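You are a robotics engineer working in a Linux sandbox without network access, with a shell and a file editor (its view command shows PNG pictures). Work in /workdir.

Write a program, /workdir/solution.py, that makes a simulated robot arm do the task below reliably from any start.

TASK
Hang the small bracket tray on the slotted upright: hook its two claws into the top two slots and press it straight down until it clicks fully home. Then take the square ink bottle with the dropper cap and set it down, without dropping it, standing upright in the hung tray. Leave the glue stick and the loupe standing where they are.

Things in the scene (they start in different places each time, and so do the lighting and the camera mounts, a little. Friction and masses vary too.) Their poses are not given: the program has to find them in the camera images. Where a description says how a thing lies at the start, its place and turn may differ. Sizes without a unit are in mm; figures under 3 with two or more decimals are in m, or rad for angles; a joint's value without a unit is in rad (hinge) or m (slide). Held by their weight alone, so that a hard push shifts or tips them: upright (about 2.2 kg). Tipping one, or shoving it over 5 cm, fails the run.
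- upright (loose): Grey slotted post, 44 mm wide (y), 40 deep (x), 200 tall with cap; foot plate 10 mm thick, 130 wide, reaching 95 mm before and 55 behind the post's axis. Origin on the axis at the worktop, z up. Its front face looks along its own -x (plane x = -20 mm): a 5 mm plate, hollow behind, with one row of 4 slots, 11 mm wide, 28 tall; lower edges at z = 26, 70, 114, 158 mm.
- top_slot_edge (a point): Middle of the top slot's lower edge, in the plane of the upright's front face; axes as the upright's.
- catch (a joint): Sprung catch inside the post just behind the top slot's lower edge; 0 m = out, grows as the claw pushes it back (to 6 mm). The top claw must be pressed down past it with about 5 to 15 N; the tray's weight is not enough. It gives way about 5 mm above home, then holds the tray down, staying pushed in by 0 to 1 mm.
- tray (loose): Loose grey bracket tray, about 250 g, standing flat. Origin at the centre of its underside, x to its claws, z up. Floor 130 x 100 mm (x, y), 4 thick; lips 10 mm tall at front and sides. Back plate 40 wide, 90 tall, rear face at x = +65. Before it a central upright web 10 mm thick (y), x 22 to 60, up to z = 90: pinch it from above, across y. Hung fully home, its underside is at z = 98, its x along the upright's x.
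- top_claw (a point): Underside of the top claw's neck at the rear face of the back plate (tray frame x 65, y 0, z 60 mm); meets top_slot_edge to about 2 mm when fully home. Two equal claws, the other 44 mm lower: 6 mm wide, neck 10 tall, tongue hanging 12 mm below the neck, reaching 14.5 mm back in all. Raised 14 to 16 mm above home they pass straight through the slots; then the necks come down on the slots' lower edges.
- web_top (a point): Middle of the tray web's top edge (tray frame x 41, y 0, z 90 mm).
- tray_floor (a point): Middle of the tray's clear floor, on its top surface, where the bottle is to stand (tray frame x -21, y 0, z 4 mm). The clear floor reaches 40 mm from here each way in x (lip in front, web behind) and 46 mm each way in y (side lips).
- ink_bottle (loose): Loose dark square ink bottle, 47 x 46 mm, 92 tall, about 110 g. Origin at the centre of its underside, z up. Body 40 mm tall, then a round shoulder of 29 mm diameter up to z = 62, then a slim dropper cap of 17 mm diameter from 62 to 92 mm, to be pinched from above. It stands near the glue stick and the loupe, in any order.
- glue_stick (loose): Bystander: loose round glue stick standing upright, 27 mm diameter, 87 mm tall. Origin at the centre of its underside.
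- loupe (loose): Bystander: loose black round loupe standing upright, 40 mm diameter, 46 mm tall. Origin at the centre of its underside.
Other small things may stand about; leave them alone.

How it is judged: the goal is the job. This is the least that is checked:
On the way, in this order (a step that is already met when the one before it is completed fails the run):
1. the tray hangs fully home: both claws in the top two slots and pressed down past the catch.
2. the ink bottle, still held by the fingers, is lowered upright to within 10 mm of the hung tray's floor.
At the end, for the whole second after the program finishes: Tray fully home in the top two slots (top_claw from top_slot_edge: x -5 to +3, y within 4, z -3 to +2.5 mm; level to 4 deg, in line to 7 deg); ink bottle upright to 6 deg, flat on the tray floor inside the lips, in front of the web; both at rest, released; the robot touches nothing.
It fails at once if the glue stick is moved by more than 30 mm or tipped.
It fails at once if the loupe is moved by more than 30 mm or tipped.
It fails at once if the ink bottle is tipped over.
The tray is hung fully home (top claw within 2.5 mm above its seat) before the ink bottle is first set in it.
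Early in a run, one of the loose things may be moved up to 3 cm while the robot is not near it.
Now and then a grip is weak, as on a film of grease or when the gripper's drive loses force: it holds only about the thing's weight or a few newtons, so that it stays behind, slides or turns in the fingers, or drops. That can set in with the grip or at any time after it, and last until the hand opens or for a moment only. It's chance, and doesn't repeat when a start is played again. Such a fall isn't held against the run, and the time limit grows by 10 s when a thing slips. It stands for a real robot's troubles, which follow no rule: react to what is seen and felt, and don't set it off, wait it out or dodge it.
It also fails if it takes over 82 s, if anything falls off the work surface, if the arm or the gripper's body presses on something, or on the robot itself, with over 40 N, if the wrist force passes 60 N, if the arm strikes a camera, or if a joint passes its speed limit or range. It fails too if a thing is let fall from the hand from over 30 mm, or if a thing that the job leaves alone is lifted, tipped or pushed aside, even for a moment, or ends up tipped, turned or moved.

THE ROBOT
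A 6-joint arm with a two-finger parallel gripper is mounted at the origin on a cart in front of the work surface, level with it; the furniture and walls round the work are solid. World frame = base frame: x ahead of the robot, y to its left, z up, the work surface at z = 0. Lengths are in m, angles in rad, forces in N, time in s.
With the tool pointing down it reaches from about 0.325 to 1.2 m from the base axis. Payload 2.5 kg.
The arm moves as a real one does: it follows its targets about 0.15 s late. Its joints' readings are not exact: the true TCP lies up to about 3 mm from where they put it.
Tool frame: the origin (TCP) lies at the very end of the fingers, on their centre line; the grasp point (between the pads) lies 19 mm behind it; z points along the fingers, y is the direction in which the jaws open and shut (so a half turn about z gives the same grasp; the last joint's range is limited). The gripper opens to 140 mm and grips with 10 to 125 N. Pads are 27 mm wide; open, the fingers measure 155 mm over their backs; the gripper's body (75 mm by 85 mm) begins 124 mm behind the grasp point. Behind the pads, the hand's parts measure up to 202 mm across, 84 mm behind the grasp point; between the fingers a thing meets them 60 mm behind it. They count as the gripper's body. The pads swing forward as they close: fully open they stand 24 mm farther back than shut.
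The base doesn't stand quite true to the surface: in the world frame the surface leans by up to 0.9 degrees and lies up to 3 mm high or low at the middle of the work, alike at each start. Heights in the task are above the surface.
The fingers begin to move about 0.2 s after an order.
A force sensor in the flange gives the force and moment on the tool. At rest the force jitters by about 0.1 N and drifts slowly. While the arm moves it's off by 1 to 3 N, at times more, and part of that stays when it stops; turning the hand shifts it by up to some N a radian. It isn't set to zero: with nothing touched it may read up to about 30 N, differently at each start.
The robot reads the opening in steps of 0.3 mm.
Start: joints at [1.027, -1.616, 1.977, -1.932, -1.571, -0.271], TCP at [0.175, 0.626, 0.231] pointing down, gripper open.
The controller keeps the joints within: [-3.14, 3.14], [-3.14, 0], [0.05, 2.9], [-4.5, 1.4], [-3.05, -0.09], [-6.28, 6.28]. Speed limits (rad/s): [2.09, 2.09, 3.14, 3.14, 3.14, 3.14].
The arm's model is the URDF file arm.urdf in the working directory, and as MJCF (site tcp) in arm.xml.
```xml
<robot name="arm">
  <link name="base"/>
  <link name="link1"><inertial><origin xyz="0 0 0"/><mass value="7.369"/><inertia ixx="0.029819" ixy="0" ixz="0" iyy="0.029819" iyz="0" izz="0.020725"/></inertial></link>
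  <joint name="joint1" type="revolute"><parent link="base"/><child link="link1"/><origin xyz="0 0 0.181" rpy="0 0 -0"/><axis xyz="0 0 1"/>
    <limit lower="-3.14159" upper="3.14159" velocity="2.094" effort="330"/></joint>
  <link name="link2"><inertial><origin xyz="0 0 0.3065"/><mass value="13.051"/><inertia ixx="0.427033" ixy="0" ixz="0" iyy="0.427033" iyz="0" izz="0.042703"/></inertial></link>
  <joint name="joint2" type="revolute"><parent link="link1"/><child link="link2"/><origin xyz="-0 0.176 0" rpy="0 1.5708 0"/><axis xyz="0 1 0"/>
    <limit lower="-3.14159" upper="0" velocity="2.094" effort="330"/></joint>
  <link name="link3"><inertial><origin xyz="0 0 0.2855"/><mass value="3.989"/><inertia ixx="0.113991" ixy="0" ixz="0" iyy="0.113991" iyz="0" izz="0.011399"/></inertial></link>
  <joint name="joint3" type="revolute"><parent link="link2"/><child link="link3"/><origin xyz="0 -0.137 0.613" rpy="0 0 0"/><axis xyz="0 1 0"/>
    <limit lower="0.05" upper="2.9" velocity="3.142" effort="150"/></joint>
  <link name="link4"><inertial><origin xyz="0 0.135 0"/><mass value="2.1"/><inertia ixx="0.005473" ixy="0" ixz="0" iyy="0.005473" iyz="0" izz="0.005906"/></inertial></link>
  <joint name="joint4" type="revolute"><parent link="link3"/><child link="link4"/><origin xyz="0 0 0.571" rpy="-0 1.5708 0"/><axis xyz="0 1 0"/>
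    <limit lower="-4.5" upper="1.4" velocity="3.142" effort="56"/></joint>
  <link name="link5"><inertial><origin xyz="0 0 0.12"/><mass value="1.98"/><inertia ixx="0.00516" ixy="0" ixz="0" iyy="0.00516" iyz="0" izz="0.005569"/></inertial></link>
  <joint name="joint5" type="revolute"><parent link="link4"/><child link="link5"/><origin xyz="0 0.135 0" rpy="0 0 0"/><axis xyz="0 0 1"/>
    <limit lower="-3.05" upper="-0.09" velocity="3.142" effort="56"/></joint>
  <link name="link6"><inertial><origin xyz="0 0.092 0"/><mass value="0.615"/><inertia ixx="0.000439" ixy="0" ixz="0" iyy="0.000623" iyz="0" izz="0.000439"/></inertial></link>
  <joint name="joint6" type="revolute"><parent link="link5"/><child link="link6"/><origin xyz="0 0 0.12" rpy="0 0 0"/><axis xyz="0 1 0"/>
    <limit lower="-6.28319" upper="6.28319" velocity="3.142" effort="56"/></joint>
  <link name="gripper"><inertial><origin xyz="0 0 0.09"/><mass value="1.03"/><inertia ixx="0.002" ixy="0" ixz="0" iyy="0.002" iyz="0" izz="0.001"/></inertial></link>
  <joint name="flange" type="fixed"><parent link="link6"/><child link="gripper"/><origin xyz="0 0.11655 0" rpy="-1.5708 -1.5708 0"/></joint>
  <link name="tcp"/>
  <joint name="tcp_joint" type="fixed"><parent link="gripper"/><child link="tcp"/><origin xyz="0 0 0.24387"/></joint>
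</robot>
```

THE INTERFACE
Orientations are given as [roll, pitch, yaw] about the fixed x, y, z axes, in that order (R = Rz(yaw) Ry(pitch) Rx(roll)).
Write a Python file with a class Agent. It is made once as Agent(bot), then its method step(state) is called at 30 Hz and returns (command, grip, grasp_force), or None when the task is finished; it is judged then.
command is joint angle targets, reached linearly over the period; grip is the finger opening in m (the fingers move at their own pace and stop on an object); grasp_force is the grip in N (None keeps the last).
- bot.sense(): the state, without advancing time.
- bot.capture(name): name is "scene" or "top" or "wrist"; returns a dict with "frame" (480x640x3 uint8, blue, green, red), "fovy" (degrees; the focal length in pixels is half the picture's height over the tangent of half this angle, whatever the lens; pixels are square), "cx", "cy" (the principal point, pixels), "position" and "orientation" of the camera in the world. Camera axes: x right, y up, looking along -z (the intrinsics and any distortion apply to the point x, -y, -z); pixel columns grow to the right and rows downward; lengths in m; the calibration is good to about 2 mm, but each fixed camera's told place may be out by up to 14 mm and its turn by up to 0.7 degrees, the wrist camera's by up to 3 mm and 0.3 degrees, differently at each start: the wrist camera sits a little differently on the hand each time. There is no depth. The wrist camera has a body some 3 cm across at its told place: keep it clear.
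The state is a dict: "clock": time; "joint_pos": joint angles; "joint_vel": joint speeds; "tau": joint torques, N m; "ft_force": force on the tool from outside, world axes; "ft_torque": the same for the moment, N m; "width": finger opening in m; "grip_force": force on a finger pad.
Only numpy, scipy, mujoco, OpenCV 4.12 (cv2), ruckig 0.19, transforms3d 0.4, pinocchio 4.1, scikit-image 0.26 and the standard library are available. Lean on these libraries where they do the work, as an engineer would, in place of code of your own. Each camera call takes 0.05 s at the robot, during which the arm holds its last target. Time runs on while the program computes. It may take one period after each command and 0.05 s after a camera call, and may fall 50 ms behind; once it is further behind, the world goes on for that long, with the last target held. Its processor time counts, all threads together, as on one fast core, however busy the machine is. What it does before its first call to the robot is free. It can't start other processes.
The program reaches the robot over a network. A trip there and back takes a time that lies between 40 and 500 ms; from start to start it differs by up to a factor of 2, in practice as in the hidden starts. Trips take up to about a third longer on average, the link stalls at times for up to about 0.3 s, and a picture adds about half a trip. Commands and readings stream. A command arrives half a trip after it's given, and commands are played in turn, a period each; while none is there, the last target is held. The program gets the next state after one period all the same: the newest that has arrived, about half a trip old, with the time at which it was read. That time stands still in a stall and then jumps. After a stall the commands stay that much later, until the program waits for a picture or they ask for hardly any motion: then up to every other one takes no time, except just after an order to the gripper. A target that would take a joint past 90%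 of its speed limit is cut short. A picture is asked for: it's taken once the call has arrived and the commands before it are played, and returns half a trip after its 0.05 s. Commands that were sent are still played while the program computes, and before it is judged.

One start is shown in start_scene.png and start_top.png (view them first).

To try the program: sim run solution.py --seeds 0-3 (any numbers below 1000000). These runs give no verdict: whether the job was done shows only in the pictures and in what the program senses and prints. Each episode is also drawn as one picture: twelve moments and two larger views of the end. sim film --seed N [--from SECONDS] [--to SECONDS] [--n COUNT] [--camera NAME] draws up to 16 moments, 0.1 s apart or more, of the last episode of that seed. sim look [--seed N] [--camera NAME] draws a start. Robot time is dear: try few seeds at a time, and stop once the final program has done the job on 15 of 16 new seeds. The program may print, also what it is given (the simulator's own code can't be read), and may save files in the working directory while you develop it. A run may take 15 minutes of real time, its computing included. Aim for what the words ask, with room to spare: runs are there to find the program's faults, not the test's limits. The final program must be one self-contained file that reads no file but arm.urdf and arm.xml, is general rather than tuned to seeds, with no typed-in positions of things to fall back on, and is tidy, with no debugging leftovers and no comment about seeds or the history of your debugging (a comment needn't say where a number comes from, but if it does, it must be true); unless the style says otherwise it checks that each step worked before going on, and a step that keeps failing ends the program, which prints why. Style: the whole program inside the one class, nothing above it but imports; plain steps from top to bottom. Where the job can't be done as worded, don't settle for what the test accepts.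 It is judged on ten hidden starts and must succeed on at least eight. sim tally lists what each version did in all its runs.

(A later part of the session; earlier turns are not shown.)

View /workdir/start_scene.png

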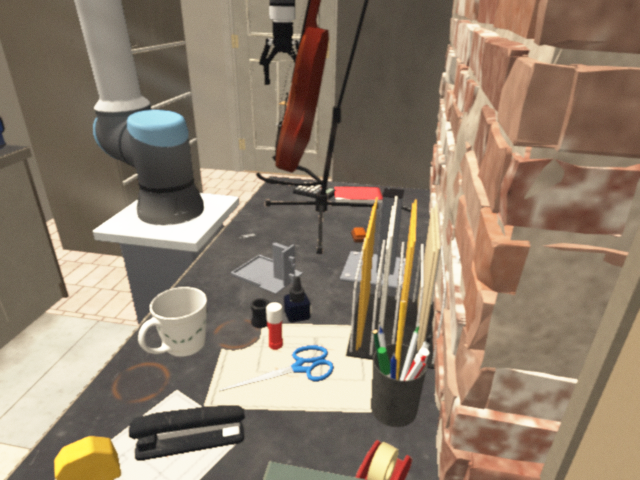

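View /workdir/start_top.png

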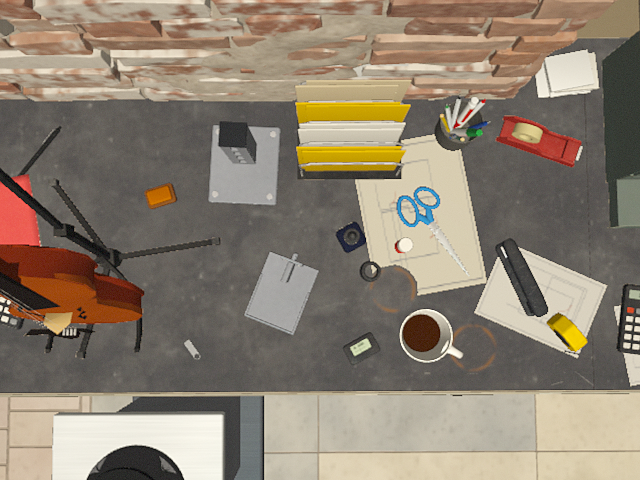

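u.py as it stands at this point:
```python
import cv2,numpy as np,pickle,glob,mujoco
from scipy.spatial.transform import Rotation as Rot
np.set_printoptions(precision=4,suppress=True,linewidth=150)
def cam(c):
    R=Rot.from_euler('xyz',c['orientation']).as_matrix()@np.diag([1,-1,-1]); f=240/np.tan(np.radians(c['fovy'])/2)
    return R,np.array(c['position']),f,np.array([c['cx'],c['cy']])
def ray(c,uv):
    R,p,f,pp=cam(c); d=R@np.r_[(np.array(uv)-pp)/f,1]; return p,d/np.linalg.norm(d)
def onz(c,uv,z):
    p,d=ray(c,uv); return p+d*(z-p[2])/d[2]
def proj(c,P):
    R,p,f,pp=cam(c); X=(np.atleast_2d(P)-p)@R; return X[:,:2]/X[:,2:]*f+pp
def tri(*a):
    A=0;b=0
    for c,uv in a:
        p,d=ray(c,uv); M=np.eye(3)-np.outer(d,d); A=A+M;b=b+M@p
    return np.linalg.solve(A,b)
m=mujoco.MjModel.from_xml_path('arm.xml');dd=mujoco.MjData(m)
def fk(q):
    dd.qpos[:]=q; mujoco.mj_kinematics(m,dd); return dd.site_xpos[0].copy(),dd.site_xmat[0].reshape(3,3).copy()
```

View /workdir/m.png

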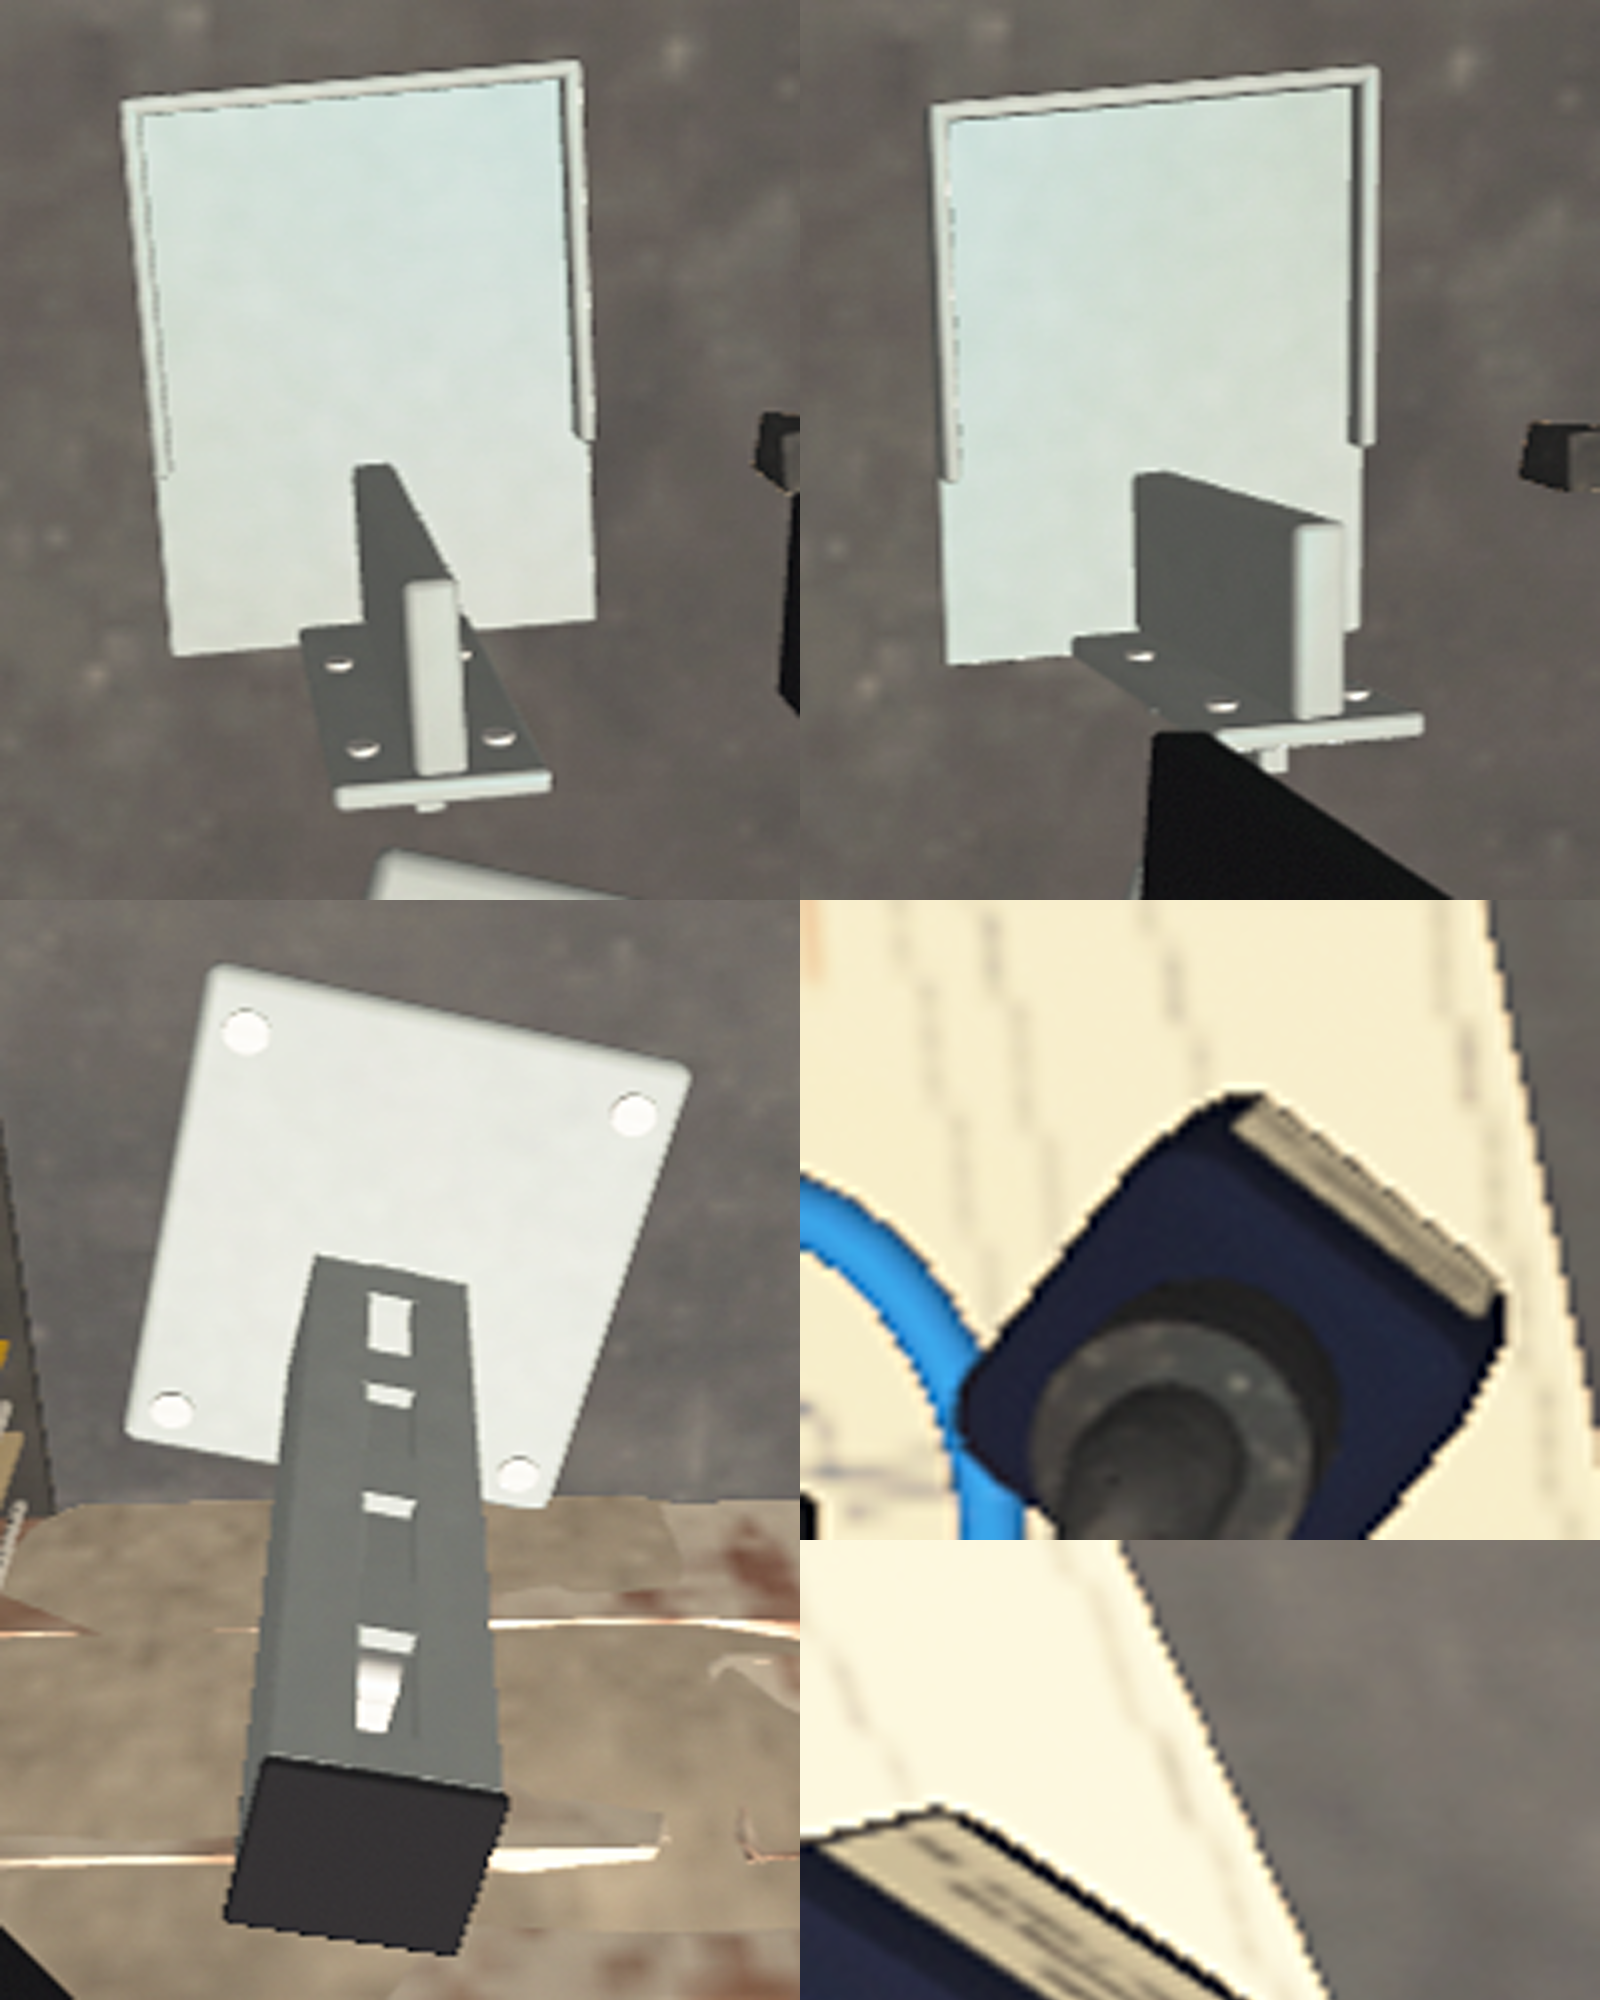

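```bash
cd /workdir; for s in $(seq 10 33); do sim look --seed $s --camera top >/dev/null; done; python3 -c "
from u import *
I=[cv2.imread(f'pics/look_{i}.png')[70:360,160:460] for i in range(9,33)]
cv2.imwrite('m.png',np.vstack([np.hstack(I[i:i+6]) for i in range(0,24,6)]))
L=pickle.load(open(sorted(glob.glob('d/p1*'))[-1],'rb'))
f=L[7]['frame']; print(f[300,130],f[330,90],f[460,320],f[240,238],f[228,225],f[150,470],f[120,200]); f=L[9]['frame'];print(f[390,300],f[330,290])
"
```

View /workdir/m.png

```text
[21 21 20] [21 20 20] [21 20 17] [33 35 36] [54 35 32] [209 220 207] [ 93 101 107]
[52 50 54] [115 121 120]
```

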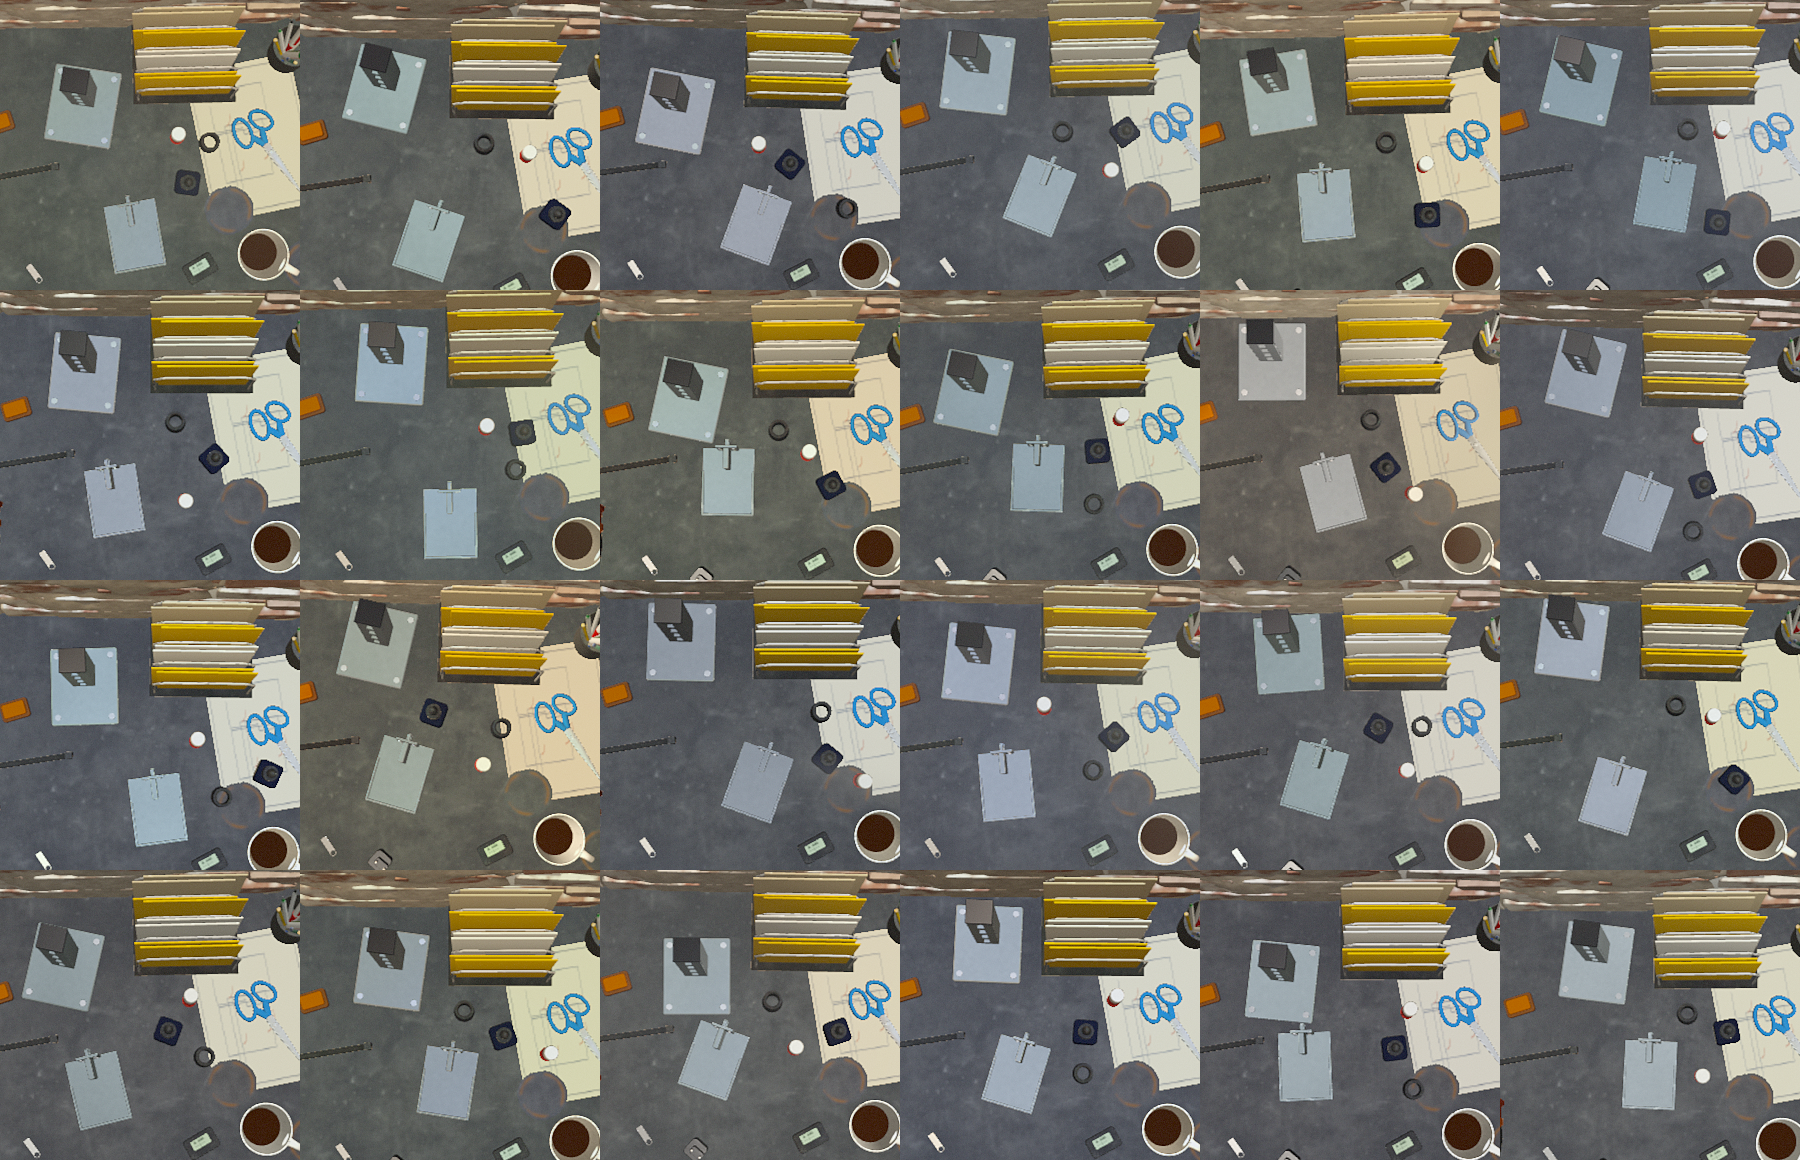

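```bash
cd /workdir; cat > vis.py <<'E'
import itertools
from types import SimpleNamespace

import cv2
import numpy as np
from scipy.ndimage import map_coordinates
from scipy.spatial.transform import Rotation


class V:
    def build(self):
        # Boxes are (x0, x1, y0, y1, z0, z1) in mm, then the shade of the top and of the sides:
        # +1 lighter than the desk, 0 much like it, -1 darker.
        self.tray_shape = self.shape("tray", (-65, 65, 50, 7), 1, [
            (-65, 65, -50, 50, 0, 4, 1, 0),
            (-65, -61, -50, 50, 4, 14, 1, 0),
            (-61, 22, -50, -46, 4, 14, 1, 0),
            (-61, 22, 46, 50, 4, 14, 1, 0),
            (22, 60, -5, 5, 4, 90, 1, 0),
            (60, 65, -20, 20, 4, 90, 1, 0)])
        post = [(-95, 55, -65, 65, 0, 9, 1, 0),
                (-20, 20, -22, -5.5, 9, 196, 0, 0),
                (-20, 20, 5.5, 22, 9, 196, 0, 0),
                (15, 20, -5.5, 5.5, 9, 196, 0, 0),
                (-20, 20, -22, 22, 196, 200, -1, -1)]
        post += [(-20, -15, -5.5, 5.5, max(z - 16, 9), z, 1, 0) for z in (26, 70, 114, 158)]
        post += [(-20, -15, -5.5, 5.5, 186, 196, 0, 0)]
        self.post_shape = self.shape("upright", (-95, 55, 65, 9), 1, post)
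        self.bottle_shape = self.shape("ink bottle", (-23.25, 23.25, 23.25, 38), -1, [
            (-23.25, 23.25, -23.25, 23.25, 0, 38, -1, -1)], corner=7)

    @staticmethod
    def shape(name, outline, shade, boxes, corner=1.5):
        """A thing made of boxes, with points spread along the boxes' edges."""
        boxes = np.array(boxes, float)
        points, tangents = [], []
        for box in boxes[:, :6].reshape(-1, 3, 2):
            for axis in range(3):
                low, high = box[axis] + (corner, -corner)
                count = int(np.ceil((high - low) / (2 if high - low < 45 else 4)))
                spans = [np.linspace(low, high, max(count, 0)) if i == axis else box[i] for i in range(3)]
                along = list(itertools.product(*spans))
                points += along
                tangents += [np.eye(3)[axis]] * len(along)
        return SimpleNamespace(name=name, outline=np.array(outline) / 1000, shade=shade,
                               low=boxes[:, 0:6:2] / 1000, high=boxes[:, 1:6:2] / 1000, shades=boxes[:, 6:],
                               points=np.array(points) / 1000, tangents=np.array(tangents))

    @staticmethod
    def pose(x=0.0, y=0.0, z=0.0, yaw=0.0):
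        T = np.eye(4)
        T[:3, :3] = Rotation.from_euler("z", yaw).as_matrix()
        T[:3, 3] = x, y, z
        return T

    @staticmethod
    def yaw(T):
        return np.arctan2(T[1, 0], T[0, 0])

    def picture(self, shot, name):
        frame = shot["frame"]
        focal = frame.shape[0] / 2 / np.tan(np.radians(shot["fovy"]) / 2)
        T = self.pose(*shot["position"])
        T[:3, :3] = Rotation.from_euler("xyz", shot["orientation"]).as_matrix() * (1, -1, -1)
        grey = cv2.GaussianBlur(frame.astype(np.float32).mean(axis=2), (0, 0), 0.7)
        clear = np.ones(grey.shape, np.uint8)
        if name == "wrist":
            # The fingers are the black region that reaches in from the bottom of the picture.
            value = cv2.blur(frame, (3, 3)).max(axis=2)
            black = (value < np.median(value[-6:, 280:360]) + 12).astype(np.uint8)
            _, labels = cv2.connectedComponents(black)
            fingers = np.isin(labels, labels[-1][black[-1] > 0]).astype(np.uint8)
            clear -= cv2.dilate(fingers, np.ones((7, 7), np.uint8))
        K = np.array([[focal, 0, shot["cx"]], [0, focal, shot["cy"]], [0, 0, 1]])
        return SimpleNamespace(frame=frame, grey=grey, clear=clear, K=K, T=T)

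    @staticmethod
    def project(pic, T, points):
        M = pic.K @ (np.linalg.inv(pic.T) @ T)[:3]
        uvw = points @ M[:, :3].T + M[:, 3]
        return uvw[:, :2] / uvw[:, 2:]

    def expected_edges(self, shape, T, pic):
        """The shape's edge points that should show in the picture, and their dark-to-light normals."""
        uv = self.project(pic, T, shape.points)
        along = self.project(pic, T, shape.points + 1e-3 * shape.tangents) - uv
        normal = along[:, ::-1] * (1, -1) / (np.linalg.norm(along, axis=1, keepdims=True) + 1e-9)
        eye = np.linalg.inv(T) @ pic.T

        def shade_and_depth(pixels):
            rays = np.c_[pixels, np.ones(len(pixels))] @ (eye[:3, :3] @ np.linalg.inv(pic.K)).T
            a, b = ((corner - eye[:3, 3]) / (rays[:, None] + 1e-12) for corner in (shape.low, shape.high))
            near = np.minimum(a, b)
            enter = near.max(axis=2)
            enter[enter > np.maximum(a, b).min(axis=2)] = np.inf
            row, box = np.arange(len(rays)), enter.argmin(axis=1)
            side = (near[row, box].argmax(axis=1) != 2).astype(int)
            return np.where(np.isfinite(enter[row, box]), shape.shades[box, side], 0), enter[row, box]

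        (plus, plus_depth), (minus, minus_depth) = (shade_and_depth(uv + s * normal) for s in (0.05, -0.05))
        depth = (shape.points - eye[:3, 3]) @ eye[:3, 2]
        keep = (plus != minus) & (np.abs(np.minimum(plus_depth, minus_depth) - depth) < 0.002)
        keep &= map_coordinates(pic.clear, uv.T[::-1], order=0) > 0
        points, uv, normal, plus, minus = (v[keep] for v in (shape.points, uv, normal, plus, minus))
        wide = (shade_and_depth(uv + 2 * normal)[0] == plus) & (shade_and_depth(uv - 2 * normal)[0] == minus)
        return points[wide], (normal * np.sign(plus - minus)[:, None])[wide]

    def find_edges(self, pic, T, points, normals, reach):
        """Look for each edge along its normal; returns where it is and whether it was found."""
        uv = self.project(pic, T, points)
        steps = np.arange(-reach - 1, reach + 1.01, 0.5)
        line = uv[:, None] + steps[:, None] * normals[:, None]
        profile = map_coordinates(pic.grey, line.T[::-1], order=1, mode="nearest").T
        rise, steps = profile[:, 2:] - profile[:, :-2], steps[1:-1]
        peak = (rise[:, 1:-1] >= rise[:, :-2]) & (rise[:, 1:-1] > rise[:, 2:]) & (rise[:, 1:-1] > 3)
        merit = peak * np.sqrt(np.abs(rise[:, 1:-1])) * np.exp(-0.5 * (steps[1:-1] / reach) ** 2)
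        row, best = np.arange(len(uv)), merit.argmax(axis=1) + 1
        a, b, c = (rise[row, best + i] for i in (-1, 0, 1))
        found = peak.any(axis=1)
        offset = found * (steps[best] + 0.25 * (a - c) / np.minimum(a - 2 * b + c, -1e-6))
        return uv + offset[:, None] * normals, found

    def moved(self, T, twist):
        step = self.pose(*twist[:3])
        step[:3, :3] = Rotation.from_rotvec(twist[3:]).as_matrix()
        return T @ step

    def fit(self, shape, guess, pics, spread, reaches=(10, 6, 4, 2.5, 2)):
        """Fit a shape's pose to the edges in some pictures.

        spread is how far the guess may be out, in its own axes (3 x m, 3 x rad). Returns the pose and
        the share of the expected edges that were found in place.
        """
        twist, spread = np.zeros(6), np.array(spread)
        for stage, reach in enumerate(reaches):
            T = self.moved(guess, twist)
            if stage % 2 == 0:
                edges = [self.expected_edges(shape, T, pic) for pic in pics]
            if sum(len(points) for points, _ in edges) < 20:
                return T, 0.0
            seen = [self.find_edges(pic, T, *edge, reach) for pic, edge in zip(pics, edges)]
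            found = np.concatenate([ok for _, ok in seen])

            def misses(twist):
                T = self.moved(guess, twist)
                return np.concatenate([((self.project(pic, T, points) - uv) * normals).sum(axis=1)
                                       for pic, (points, normals), (uv, _) in zip(pics, edges, seen)])

            miss = misses(twist)
            J = np.column_stack([(misses(twist + 1e-5 * e) - miss) / 1e-5 for e in np.eye(6)])
            step = np.zeros(6)
            for _ in range(6):
                weight = 0.25 * found / (1 + ((miss + J @ step) / (0.35 * reach)) ** 2)
                step = -np.linalg.solve(J.T * weight @ J + np.diag(spread ** -2.0),
                                        J.T @ (weight * miss) + twist / spread ** 2)
            twist = twist + step
        return self.moved(guess, twist), np.mean(found & (np.abs(miss + J @ step) < 1.2))

    def search(self, shape, pic, centre, radius, height=0.0):
        """Places around centre where the shape's outline shows, seen from above, best first."""
        x0, x1, half, level = shape.outline
        cell = 0.002
        size = 2 * int((radius + x1 - x0) / cell)
        back, front, side = (int(round(v / cell)) for v in (x0, x1, half))
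        colour = cv2.GaussianBlur(pic.frame, (0, 0), 1.0).astype(np.float32) + 10
        grid = np.array([[cell, 0, -size / 2 * cell], [0, cell, -size / 2 * cell], [0, 0, 0], [0, 0, 1]])
        offsets = (np.arange(size) - size / 2) * cell
        outside = np.hypot(*np.meshgrid(offsets, offsets)) > radius
        light = shape.shade * np.log(colour.mean(axis=2))
        hits = []
        for yaw in np.radians(np.arange(-48, 49, 6)):
            plane = self.pose(centre[0], centre[1], height + level, yaw)
            H = pic.K @ (np.linalg.inv(pic.T) @ plane @ grid)[:3]
            plan = cv2.warpPerspective(light, H, (size, size), flags=cv2.INTER_LINEAR | cv2.WARP_INVERSE_MAP,
                                       borderMode=cv2.BORDER_REPLICATE)
            gx, gy = (np.clip(cv2.Sobel(plan, -1, *d, ksize=5, scale=0.1), -1, 1) for d in ((1, 0), (0, 1)))
            gx, gy = cv2.blur(gx, (1, 2 * side - 5)), np.roll(cv2.blur(gy, (front - back - 5, 1)), -(front + back) // 2, 1)
            score = np.roll(gx, -back, 1) - np.roll(gx, -front, 1) + np.roll(gy, side, 0) - np.roll(gy, -side, 0)
            score[outside] = -4
            for _ in range(3):
                _, best, _, at = cv2.minMaxLoc(score)
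                hits.append((best, plane @ self.pose(offsets[at[0]], offsets[at[1]], -level)))
                cv2.circle(score, at, 12, -4, -1)
        places = []
        for s, T in sorted(hits, key=lambda hit: -hit[0]):
            if all(np.linalg.norm(T[:3, 3] - other[:3, 3]) > 0.02 for _, other in places):
                places.append((s, T))
        return places[:4]
E
cat > t1.py <<'E'
from u import *; from vis import V; import time
v=V();v.build()
L=pickle.load(open(sorted(glob.glob('d/p1*'))[-1],'rb'))
def blue(p,T):
    a=np.arange(16)*np.pi/8; r=lambda R,z:np.c_[R*np.cos(a),R*np.sin(a),0*a+z]
    g=lambda P:np.median(cv2.remap(p.frame,v.project(p,T,P).astype(np.float32)[None],None,1)[0],axis=0)
    c=g(r(.019,.04)); return c
for i in list(range(1,7))+list(range(9,33)):
    s=dict(L[0]); s['frame']=cv2.imread(f'pics/look_{i}.png'); p=v.picture(s,'top'); print(i)
    for sh in (v.tray_shape,v.post_shape,v.bottle_shape):
        t=time.time(); o=''
        for sc,T in v.search(sh,p,(.45,-.3),.35):
            T,q=v.fit(sh,T,[p],[.01,.01,1e-4,1e-3,1e-3,.1],(4,2.5,2))
            o+=' | %.1f %.2f (%.2f %.2f %3.0f)'%(sc,q,T[0,3],T[1,3],np.degrees(v.yaw(T)))+(str(blue(p,T).astype(int)) if sh.shade<0 else '')
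        print('  ',sh.name[:3],'%.2f'%(time.time()-t),o)
E
OMP_NUM_THREADS=1 python3 t1.py
```

```text
1
   tra 0.14  | 3.7 0.99 (0.45 -0.26   4) | 2.9 0.32 (0.69 -0.36  -0) | 2.6 0.49 (0.73 -0.36   1) | 2.2 0.33 (0.45 -0.60   9)
   upr 0.14  | 3.4 0.98 (0.69 -0.20 -14) | 2.3 0.25 (0.48 -0.58   9) | 2.2 0.35 (0.74 -0.37  -1) | 2.0 0.31 (0.79 -0.37   1)
   ink 0.07  | 4.0 0.84 (0.53 -0.46 -47)[53 37 31] | 4.0 0.79 (0.72 -0.18 -14)[61 63 66] | 3.0 0.70 (0.62 -0.47   0)[ 28 111 146] | 2.6 0.68 (0.55 -0.54  33)[175 149  80]
2
   tra 0.10  | 3.8 0.99 (0.43 -0.28  -7) | 2.6 0.36 (0.72 -0.32   1) | 2.4 0.45 (0.76 -0.32   1) | 2.2 0.36 (0.49 -0.57  10)
   upr 0.16  | 3.6 0.86 (0.70 -0.16  11) | 2.4 0.34 (0.51 -0.55  11) | 2.3 0.31 (0.76 -0.34   3) | 2.0 0.22 (0.77 -0.42   1)
   ink 0.11  | 4.0 0.67 (0.56 -0.40  -2)[49 33 28] | 4.0 0.64 (0.74 -0.14   8)[50 55 56] | 3.1 0.50 (0.65 -0.45   0)[ 26 101 136] | 2.9 0.50 (0.70 -0.15  29)[60 65 66]
3
   tra 0.12  | 3.9 0.97 (0.42 -0.29 -19) | 2.4 0.42 (0.70 -0.34   2) | 2.3 0.42 (0.74 -0.33   4) | 2.3 0.38 (0.48 -0.58  10)
   upr 0.18  | 3.2 0.81 (0.67 -0.17 -11) | 2.4 0.33 (0.51 -0.56  11) | 2.1 0.39 (0.74 -0.35   2) | 2.0 0.20 (0.16 -0.29   2)
   ink 0.08  | 4.0 0.79 (0.55 -0.35 -48)[51 30 26] | 3.1 0.60 (0.64 -0.45  -3)[ 27  86 112] | 2.6 0.52 (0.58 -0.52  42)[180 145  42] | 2.5 0.88 (0.70 -0.15 -12)[68 73 76]
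4
   tra 0.13  | 4.0 0.84 (0.38 -0.26 -16) | 2.6 0.49 (0.70 -0.34   1) | 2.5 0.48 (0.74 -0.34   2) | 2.3 0.41 (0.15 -0.28  -0)
   upr 0.27  | 3.6 0.69 (0.66 -0.20   1) | 2.3 0.32 (0.74 -0.36   1) | 2.3 0.31 (0.50 -0.57  10) | 2.0 0.26 (0.74 -0.42   1)
   ink 0.07  | 4.0 0.62 (0.50 -0.34  -6)[54 35 31] | 3.1 0.46 (0.64 -0.46   0)[ 27 100 132] | 2.7 0.52 (0.57 -0.53 -53)[177 149  65] | 2.5 0.37 (0.46 0.05  -9)[32 36 45]
5
   tra 0.13  | 3.8 0.99 (0.39 -0.23 -15) | 2.7 0.36 (0.67 -0.33   3) | 2.5 0.49 (0.71 -0.32   4) | 2.2 0.32 (0.45 -0.57  11)
   upr 0.21  | 4.0 0.94 (0.60 -0.16 -11) | 2.4 0.29 (0.47 -0.55  11) | 2.2 0.33 (0.73 -0.34   1) | 2.1 0.29 (0.74 -0.39   1)
   ink 0.10  | 4.0 0.80 (0.48 -0.42 -51)[55 31 27] | 3.0 0.68 (0.67 -0.56 -11)[55 76 88] | 3.0 0.49 (0.61 -0.45   0)[ 30 104 138] | 2.7 0.61 (0.55 -0.51  34)[196 145  69]
6
   tra 0.16  | 3.7 0.98 (0.42 -0.27 -20) | 2.4 0.47 (0.69 -0.34   2) | 2.4 0.46 (0.71 -0.34   2) | 2.3 0.41 (0.76 -0.45   1)
   upr 0.19  | 3.6 0.70 (0.66 -0.16  -6) | 2.5 0.39 (0.72 -0.35   2) | 2.4 0.28 (0.49 -0.56  11) | 2.2 0.23 (0.73 -0.41   4)
   ink 0.11  | 4.0 0.71 (0.50 -0.43  27)[57 31 26] | 3.0 0.68 (0.62 -0.45  -0)[ 33  98 134] | 2.9 0.65 (0.68 -0.56 -16)[43 68 74] | 2.8 0.38 (0.46 -0.65  10)[82 73 68]
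9
   tra 0.16  | 3.9 0.82 (0.36 -0.26  10) | 2.6 0.47 (0.70 -0.31   2) | 2.3 0.34 (0.74 -0.41   1) | 2.2 0.34 (0.48 -0.55  11)
   upr 0.22  | 3.6 0.73 (0.62 -0.17  -9) | 2.4 0.43 (0.50 -0.53  11) | 2.2 0.40 (0.73 -0.33   2) | 2.0 0.24 (0.16 -0.27   2)
   ink 0.10  | 4.0 1.00 (0.46 -0.36  -9)[59 51 48] | 4.0 0.86 (0.65 -0.15 -11)[62 65 67] | 2.9 0.53 (0.64 -0.43  -1)[ 31 117 155] | 2.9 0.50 (0.57 -0.50  37)[173 145  71]
10
   tra 0.16  | 3.9 1.00 (0.35 -0.25 -19) | 2.5 0.35 (0.67 -0.35  -0) | 2.3 0.52 (0.11 -0.26  -0) | 2.3 0.48 (0.71 -0.35   1)
   upr 0.21  | 3.2 0.94 (0.66 -0.17 -14) | 2.4 0.27 (0.46 -0.57   9) | 2.1 0.38 (0.70 -0.36  -0) | 2.1 0.23 (0.70 -0.42  -1)
   ink 0.08  | 4.0 0.79 (0.40 -0.49 -39)[53 34 28] | 3.9 0.93 (0.70 -0.15 -14)[53 51 53] | 3.1 0.71 (0.60 -0.46  -2)[ 32  90 123] | 2.7 0.55 (0.54 -0.53  33)[180 147  72]
11
   tra 0.13  | 4.0 0.94 (0.38 -0.30 -20) | 2.5 0.45 (0.69 -0.34  -1) | 2.3 0.38 (0.72 -0.34  -1) | 2.2 0.41 (0.73 -0.44  -3)
   upr 0.17  | 4.0 0.81 (0.62 -0.15 -12) | 2.5 0.35 (0.48 -0.55   8) | 2.2 0.31 (0.72 -0.35  -1) | 2.0 0.26 (0.72 -0.40  -1)
   ink 0.09  | 4.0 0.68 (0.49 -0.37 -38)[52 30 25] | 3.1 0.67 (0.62 -0.45  -6)[ 30  94 124] | 2.9 0.66 (0.68 -0.56 -16)[43 76 87] | 2.7 0.42 (0.55 -0.51  38)[186 139  68]
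12
   tra 0.13  | 3.9 0.93 (0.43 -0.27 -22) | 2.5 0.37 (0.72 -0.34   1) | 2.2 0.48 (0.16 -0.28   1) | 2.2 0.42 (0.75 -0.34   2)
   upr 0.17  | 3.5 0.74 (0.69 -0.16  -6) | 2.2 0.30 (0.51 -0.57  11) | 2.0 0.20 (0.17 -0.30   1) | 2.0 0.18 (0.17 -0.10   1)
   ink 0.09  | 4.0 0.83 (0.55 -0.43 -50)[69 58 56] | 2.9 0.51 (0.65 -0.47  -2)[ 57 115 144] | 2.5 0.50 (0.58 -0.53  38)[188 145  77] | 2.2 0.48 (0.33 -0.52  -8)[39 48 68]
13
   tra 0.12  | 3.7 0.98 (0.42 -0.25   5) | 2.6 0.33 (0.68 -0.34   2) | 2.4 0.53 (0.12 -0.28   1) | 2.2 0.46 (0.72 -0.33   4)
   upr 0.14  | 3.5 0.78 (0.65 -0.15  10) | 2.2 0.30 (0.48 -0.57  11) | 2.0 0.21 (0.13 -0.29   1) | 2.0 0.26 (0.62 -0.16   9)
   ink 0.09  | 4.0 0.88 (0.40 -0.44  -2)[53 34 28] | 3.9 0.73 (0.69 -0.13   8)[57 58 59] | 2.9 0.65 (0.62 -0.46   0)[ 29 120 156] | 2.7 0.63 (0.68 -0.57 -10)[53 65 72]
14
   tra 0.11  | 3.5 0.99 (0.44 -0.32  -9) | 2.5 0.28 (0.70 -0.35   2) | 2.3 0.41 (0.74 -0.34   2) | 2.2 0.52 (0.15 -0.28   0)
   upr 0.15  | 3.7 0.80 (0.67 -0.16 -13) | 2.1 0.28 (0.49 -0.57  10) | 2.1 0.38 (0.77 -0.43   1) | 2.1 0.20 (0.15 -0.29  -0)
   ink 0.07  | 4.0 0.71 (0.39 -0.42  -6)[70 54 49] | 3.0 0.66 (0.63 -0.47   0)[ 64 106 134] | 2.5 0.65 (0.57 -0.53  32)[198 154  98] | 2.3 0.65 (0.63 -0.32  -0)[ 52  96 125]
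15
   tra 0.11  | 3.6 0.98 (0.41 -0.22   9) | 2.5 0.46 (0.70 -0.35   0) | 2.4 0.39 (0.72 -0.35   1) | 2.2 0.36 (0.47 -0.58   9)
   upr 0.15  | 3.4 0.77 (0.67 -0.17  -5) | 2.4 0.44 (0.73 -0.36   1) | 2.3 0.35 (0.50 -0.57   9) | 2.2 0.28 (0.74 -0.42   1)
   ink 0.08  | 4.0 0.68 (0.49 -0.41 -49)[55 29 24] | 3.0 0.70 (0.63 -0.46   1)[ 38  89 119] | 2.8 0.49 (0.57 -0.53 -48)[182 143  97] | 2.7 0.89 (0.70 -0.15  -6)[74 75 75]
16
   tra 0.12  | 3.9 1.00 (0.36 -0.29   1) | 2.7 0.36 (0.72 -0.34   1) | 2.5 0.47 (0.75 -0.34   2) | 2.2 0.38 (0.48 -0.59  10)
   upr 0.16  | 3.6 0.80 (0.69 -0.18  -4) | 2.3 0.29 (0.51 -0.57  10) | 2.2 0.34 (0.76 -0.35   3) | 2.0 0.24 (0.17 -0.29   1)
   ink 0.09  | 4.0 0.90 (0.53 -0.43   8)[68 64 60] | 3.0 0.57 (0.65 -0.46  -2)[ 51  99 130] | 2.6 0.64 (0.58 -0.53  33)[170 147  81] | 2.4 0.50 (0.65 -0.31  -0)[ 47  92 121]
17
   tra 0.11  | 3.7 0.99 (0.44 -0.25  -1) | 2.4 0.40 (0.69 -0.35   1) | 2.3 0.41 (0.15 -0.28  -1) | 2.2 0.36 (0.46 -0.59  10)
   upr 0.15  | 3.9 0.80 (0.62 -0.18 -12) | 2.4 0.29 (0.49 -0.57  10) | 2.2 0.40 (0.73 -0.36   2) | 2.1 0.25 (0.16 -0.30  -0)
   ink 0.09  | 4.0 0.70 (0.44 -0.44  25)[52 33 27] | 3.7 0.87 (0.65 -0.16 -14)[59 62 63] | 3.1 0.67 (0.63 -0.47  -0)[ 31 107 141] | 2.8 0.67 (0.56 -0.53  32)[174 146  51]
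18
   tra 0.12  | 3.6 0.97 (0.45 -0.27  -2) | 2.4 0.42 (0.69 -0.33   2) | 2.3 0.38 (0.69 -0.42   1) | 2.2 0.36 (0.47 -0.57  10)
   upr 0.18  | 3.9 0.81 (0.63 -0.15 -12) | 2.4 0.30 (0.49 -0.55  11) | 2.3 0.40 (0.73 -0.34   3) | 2.0 0.25 (0.73 -0.40   1)
   ink 0.10  | 4.0 0.81 (0.50 -0.38   3)[57 40 35] | 3.4 0.88 (0.66 -0.13 -13)[64 65 67] | 3.0 0.64 (0.63 -0.45   1)[ 31  99 132] | 2.9 0.52 (0.56 -0.52  37)[180 141  65]
19
   tra 0.13  | 3.8 0.93 (0.42 -0.26  15) | 2.6 0.42 (0.70 -0.32   1) | 2.2 0.53 (0.15 -0.25   1) | 2.1 0.39 (0.47 -0.56  10)
   upr 0.20  | 3.6 0.93 (0.69 -0.14   1) | 2.3 0.40 (0.50 -0.54  11) | 2.2 0.33 (0.73 -0.34   1) | 2.2 0.29 (0.74 -0.15  -1)
   ink 0.11  | 4.0 0.77 (0.72 -0.12  -1)[51 51 52] | 4.0 0.68 (0.47 -0.36  37)[57 38 37] | 2.7 0.59 (0.69 -0.55 -10)[66 83 96] | 2.5 0.72 (0.57 -0.51  31)[164 147 101]
20
   tra 0.17  | 3.9 0.99 (0.39 -0.27 -20) | 2.4 0.42 (0.67 -0.33  -1) | 2.2 0.35 (0.71 -0.42  -0) | 2.2 0.43 (0.71 -0.33   0)
   upr 0.21  | 3.5 0.82 (0.67 -0.17 -14) | 2.4 0.35 (0.47 -0.54   8) | 2.3 0.42 (0.70 -0.35  -1) | 2.0 0.24 (0.14 -0.26  -1)
   ink 0.11  | 4.0 0.68 (0.44 -0.39  19)[67 50 47] | 3.0 0.58 (0.60 -0.44   0)[ 55  98 124] | 2.8 0.59 (0.66 -0.56 -16)[46 77 93] | 2.8 0.68 (0.43 -0.63  14)[88 81 79]
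21
   tra 0.15  | 4.0 0.95 (0.37 -0.31   7) | 2.7 0.51 (0.67 -0.35   0) | 2.6 0.43 (0.71 -0.35   0) | 2.4 0.40 (0.44 -0.58   8)
   upr 0.21  | 3.4 0.81 (0.63 -0.17   2) | 2.5 0.45 (0.70 -0.36  -0) | 2.2 0.35 (0.47 -0.56   9) | 2.0 0.31 (0.72 -0.36  -1)
   ink 0.10  | 4.0 0.71 (0.44 -0.51 -25)[57 32 29] | 3.0 0.64 (0.66 -0.57 -12)[59 78 87] | 2.8 0.60 (0.61 -0.46  -1)[ 28  96 131] | 2.8 0.52 (0.54 -0.52  37)[189 144  72]
22
   tra 0.16  | 3.8 0.98 (0.44 -0.20 -16) | 2.7 0.45 (0.70 -0.33  -1) | 2.4 0.42 (0.74 -0.33   0) | 2.2 0.37 (0.46 -0.55   7)
   upr 0.19  | 3.1 0.73 (0.70 -0.16 -14) | 2.5 0.37 (0.49 -0.54   8) | 2.3 0.40 (0.73 -0.34  -1) | 2.0 0.25 (0.17 -0.25  -2)
   ink 0.12  | 4.0 0.75 (0.55 -0.26 -20)[50 34 31] | 4.0 0.82 (0.74 -0.14 -14)[48 49 50] | 3.1 0.66 (0.63 -0.44  -4)[ 29 109 141] | 2.8 0.54 (0.56 -0.50  39)[178 152  98]
23
   tra 0.16  | 3.9 0.98 (0.42 -0.31 -20) | 2.5 0.25 (0.71 -0.35  -1) | 2.5 0.46 (0.75 -0.35   1) | 2.3 0.52 (0.16 -0.28  -0)
   upr 0.21  | 3.6 0.71 (0.71 -0.16  -1) | 2.4 0.30 (0.76 -0.37   3) | 2.3 0.36 (0.76 -0.16  -2) | 2.1 0.36 (0.50 -0.58   9)
   ink 0.08  | 4.0 0.71 (0.47 -0.44 -40)[64 49 46] | 3.1 0.42 (0.64 -0.47  -5)[34 69 92] | 2.8 0.42 (0.64 -0.32  -0)[43 75 99] | 2.7 0.21 (0.71 -0.16  27)[53 56 56]
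24
   tra 0.11  | 3.8 0.98 (0.42 -0.21   5) | 2.8 0.45 (0.70 -0.33  -1) | 2.4 0.43 (0.74 -0.33   0) | 2.1 0.35 (0.47 -0.56   8)
   upr 0.17  | 3.2 0.79 (0.67 -0.16  -6) | 2.5 0.42 (0.73 -0.35  -1) | 2.4 0.41 (0.49 -0.54   9) | 2.1 0.32 (0.73 -0.40  -1)
   ink 0.08  | 4.0 0.82 (0.51 -0.41 -45)[73 63 61] | 3.9 0.78 (0.70 -0.14  -7)[62 62 62] | 2.8 0.66 (0.63 -0.44  -5)[ 60 106 130] | 2.6 0.59 (0.69 -0.56 -17)[75 88 90]
25
   tra 0.14  | 3.8 0.97 (0.43 -0.22 -16) | 2.5 0.29 (0.69 -0.33  -0) | 2.3 0.38 (0.73 -0.43  -0) | 2.2 0.42 (0.73 -0.33   2)
   upr 0.15  | 3.4 0.81 (0.69 -0.17   5) | 2.3 0.35 (0.74 -0.17   3) | 2.3 0.29 (0.72 -0.34  -0) | 2.3 0.28 (0.48 -0.55   9)
   ink 0.07  | 4.0 0.80 (0.52 -0.35 -32)[60 43 42] | 2.8 0.66 (0.62 -0.45   0)[ 55 116 149] | 2.8 0.39 (0.69 -0.17  25)[80 83 80] | 2.7 0.63 (0.68 -0.56 -18)[61 87 99]
26
   tra 0.11  | 4.0 0.86 (0.40 -0.22 -17) | 2.6 0.48 (0.71 -0.33  -1) | 2.6 0.39 (0.73 -0.33  -0) | 2.2 0.35 (0.74 -0.42  -1)
   upr 0.14  | 3.4 0.73 (0.71 -0.15  -7) | 2.6 0.47 (0.74 -0.34  -1) | 2.5 0.38 (0.50 -0.54   8) | 2.4 0.31 (0.76 -0.15  -6)
   ink 0.07  | 4.0 0.66 (0.43 -0.45 -41)[55 31 27] | 3.9 0.75 (0.75 -0.12  -6)[59 59 59] | 3.1 0.48 (0.64 -0.44  -0)[ 32  93 120] | 2.9 0.41 (0.46 -0.64  11)[83 81 77]
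27
   tra 0.12  | 3.4 0.99 (0.39 -0.19  14) | 2.5 0.32 (0.70 -0.31   2) | 2.3 0.51 (0.15 -0.25   1) | 2.2 0.37 (0.47 -0.56  10)
   upr 0.16  | 3.7 0.88 (0.64 -0.13 -13) | 2.4 0.34 (0.50 -0.54  11) | 2.1 0.24 (0.15 -0.27   1) | 2.0 0.32 (0.77 -0.38   1)
   ink 0.07  | 4.0 0.68 (0.50 -0.33 -21)[51 30 25] | 3.0 0.63 (0.63 -0.43   1)[ 33  88 114] | 2.8 0.47 (0.47 -0.64  11)[71 72 71] | 2.8 0.59 (0.57 -0.50  34)[185 141  64]
28
   tra 0.10  | 3.8 0.99 (0.40 -0.29  -9) | 2.8 0.33 (0.68 -0.34   0) | 2.4 0.48 (0.72 -0.34   2) | 2.3 0.39 (0.72 -0.45  -0)
   upr 0.15  | 3.1 0.89 (0.64 -0.18  -8) | 2.7 0.40 (0.71 -0.36   1) | 2.3 0.25 (0.47 -0.56  10) | 2.1 0.36 (0.75 -0.43   1)
   ink 0.10  | 4.0 0.74 (0.49 -0.39  19)[52 30 25] | 3.6 0.85 (0.67 -0.16  -7)[57 58 62] | 3.1 0.53 (0.61 -0.46  -1)[ 31 111 147] | 2.9 0.64 (0.67 -0.57 -12)[51 67 82]
29
   tra 0.14  | 3.8 0.97 (0.45 -0.22 -20) | 2.5 0.47 (0.71 -0.35  -1) | 2.3 0.41 (0.73 -0.35  -0) | 2.2 0.37 (0.59 -0.46   8)
   upr 0.17  | 3.1 0.80 (0.63 -0.19   0) | 2.5 0.36 (0.50 -0.56   9) | 2.5 0.40 (0.74 -0.37  -1) | 2.1 0.30 (0.74 -0.42  -1)
   ink 0.08  | 4.0 0.64 (0.50 -0.46  18)[52 35 31] | 3.9 0.82 (0.65 -0.17  -1)[61 59 58] | 3.0 0.65 (0.64 -0.46  -0)[ 39  91 122] | 2.7 0.65 (0.57 -0.53  31)[187 146  47]
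30
   tra 0.11  | 3.7 0.98 (0.42 -0.23 -17) | 2.6 0.34 (0.70 -0.33   0) | 2.5 0.42 (0.73 -0.33   2) | 2.2 0.52 (0.15 -0.25  -0)
   upr 0.14  | 3.5 0.71 (0.69 -0.18  -2) | 2.5 0.33 (0.73 -0.35   0) | 2.4 0.29 (0.49 -0.55  10) | 2.2 0.28 (0.75 -0.18  -3)
   ink 0.09  | 4.0 1.00 (0.50 -0.36  -5)[59 32 28] | 3.0 0.65 (0.63 -0.45  -2)[ 29  76 106] | 3.0 0.34 (0.69 -0.17  26)[65 70 72] | 2.9 0.65 (0.69 -0.56 -16)[58 71 73]
31
   tra 0.14  | 3.4 0.99 (0.43 -0.21   2) | 2.7 0.32 (0.69 -0.33   0) | 2.5 0.47 (0.73 -0.33   1) | 2.2 0.36 (0.46 -0.57   9)
   upr 0.19  | 4.0 0.86 (0.62 -0.17  -6) | 2.7 0.39 (0.72 -0.34   0) | 2.3 0.34 (0.49 -0.55  10) | 2.2 0.30 (0.72 -0.40  -0)
   ink 0.08  | 4.0 0.94 (0.47 -0.38   7)[52 30 26] | 3.0 0.54 (0.62 -0.44  -1)[ 35 100 130] | 2.9 0.60 (0.68 -0.56 -18)[48 59 73] | 2.9 0.83 (0.64 -0.15  -8)[74 72 73]
32
   tra 0.12  | 3.6 1.00 (0.42 -0.29  -2) | 2.4 0.31 (0.67 -0.35   3) | 2.3 0.38 (0.71 -0.46  -0) | 2.2 0.34 (0.44 -0.60   9)
   upr 0.19  | 3.2 0.68 (0.65 -0.19  -7) | 2.3 0.27 (0.47 -0.58   9) | 2.3 0.35 (0.70 -0.37   1) | 2.0 0.22 (0.13 -0.30   0)
   ink 0.11  | 4.0 0.73 (0.50 -0.44   9)[54 34 29] | 4.0 0.82 (0.68 -0.17 -10)[58 58 57] | 3.0 0.50 (0.61 -0.47  -2)[ 33 104 129] | 2.7 0.51 (0.54 -0.54 -48)[182 144  91]
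```

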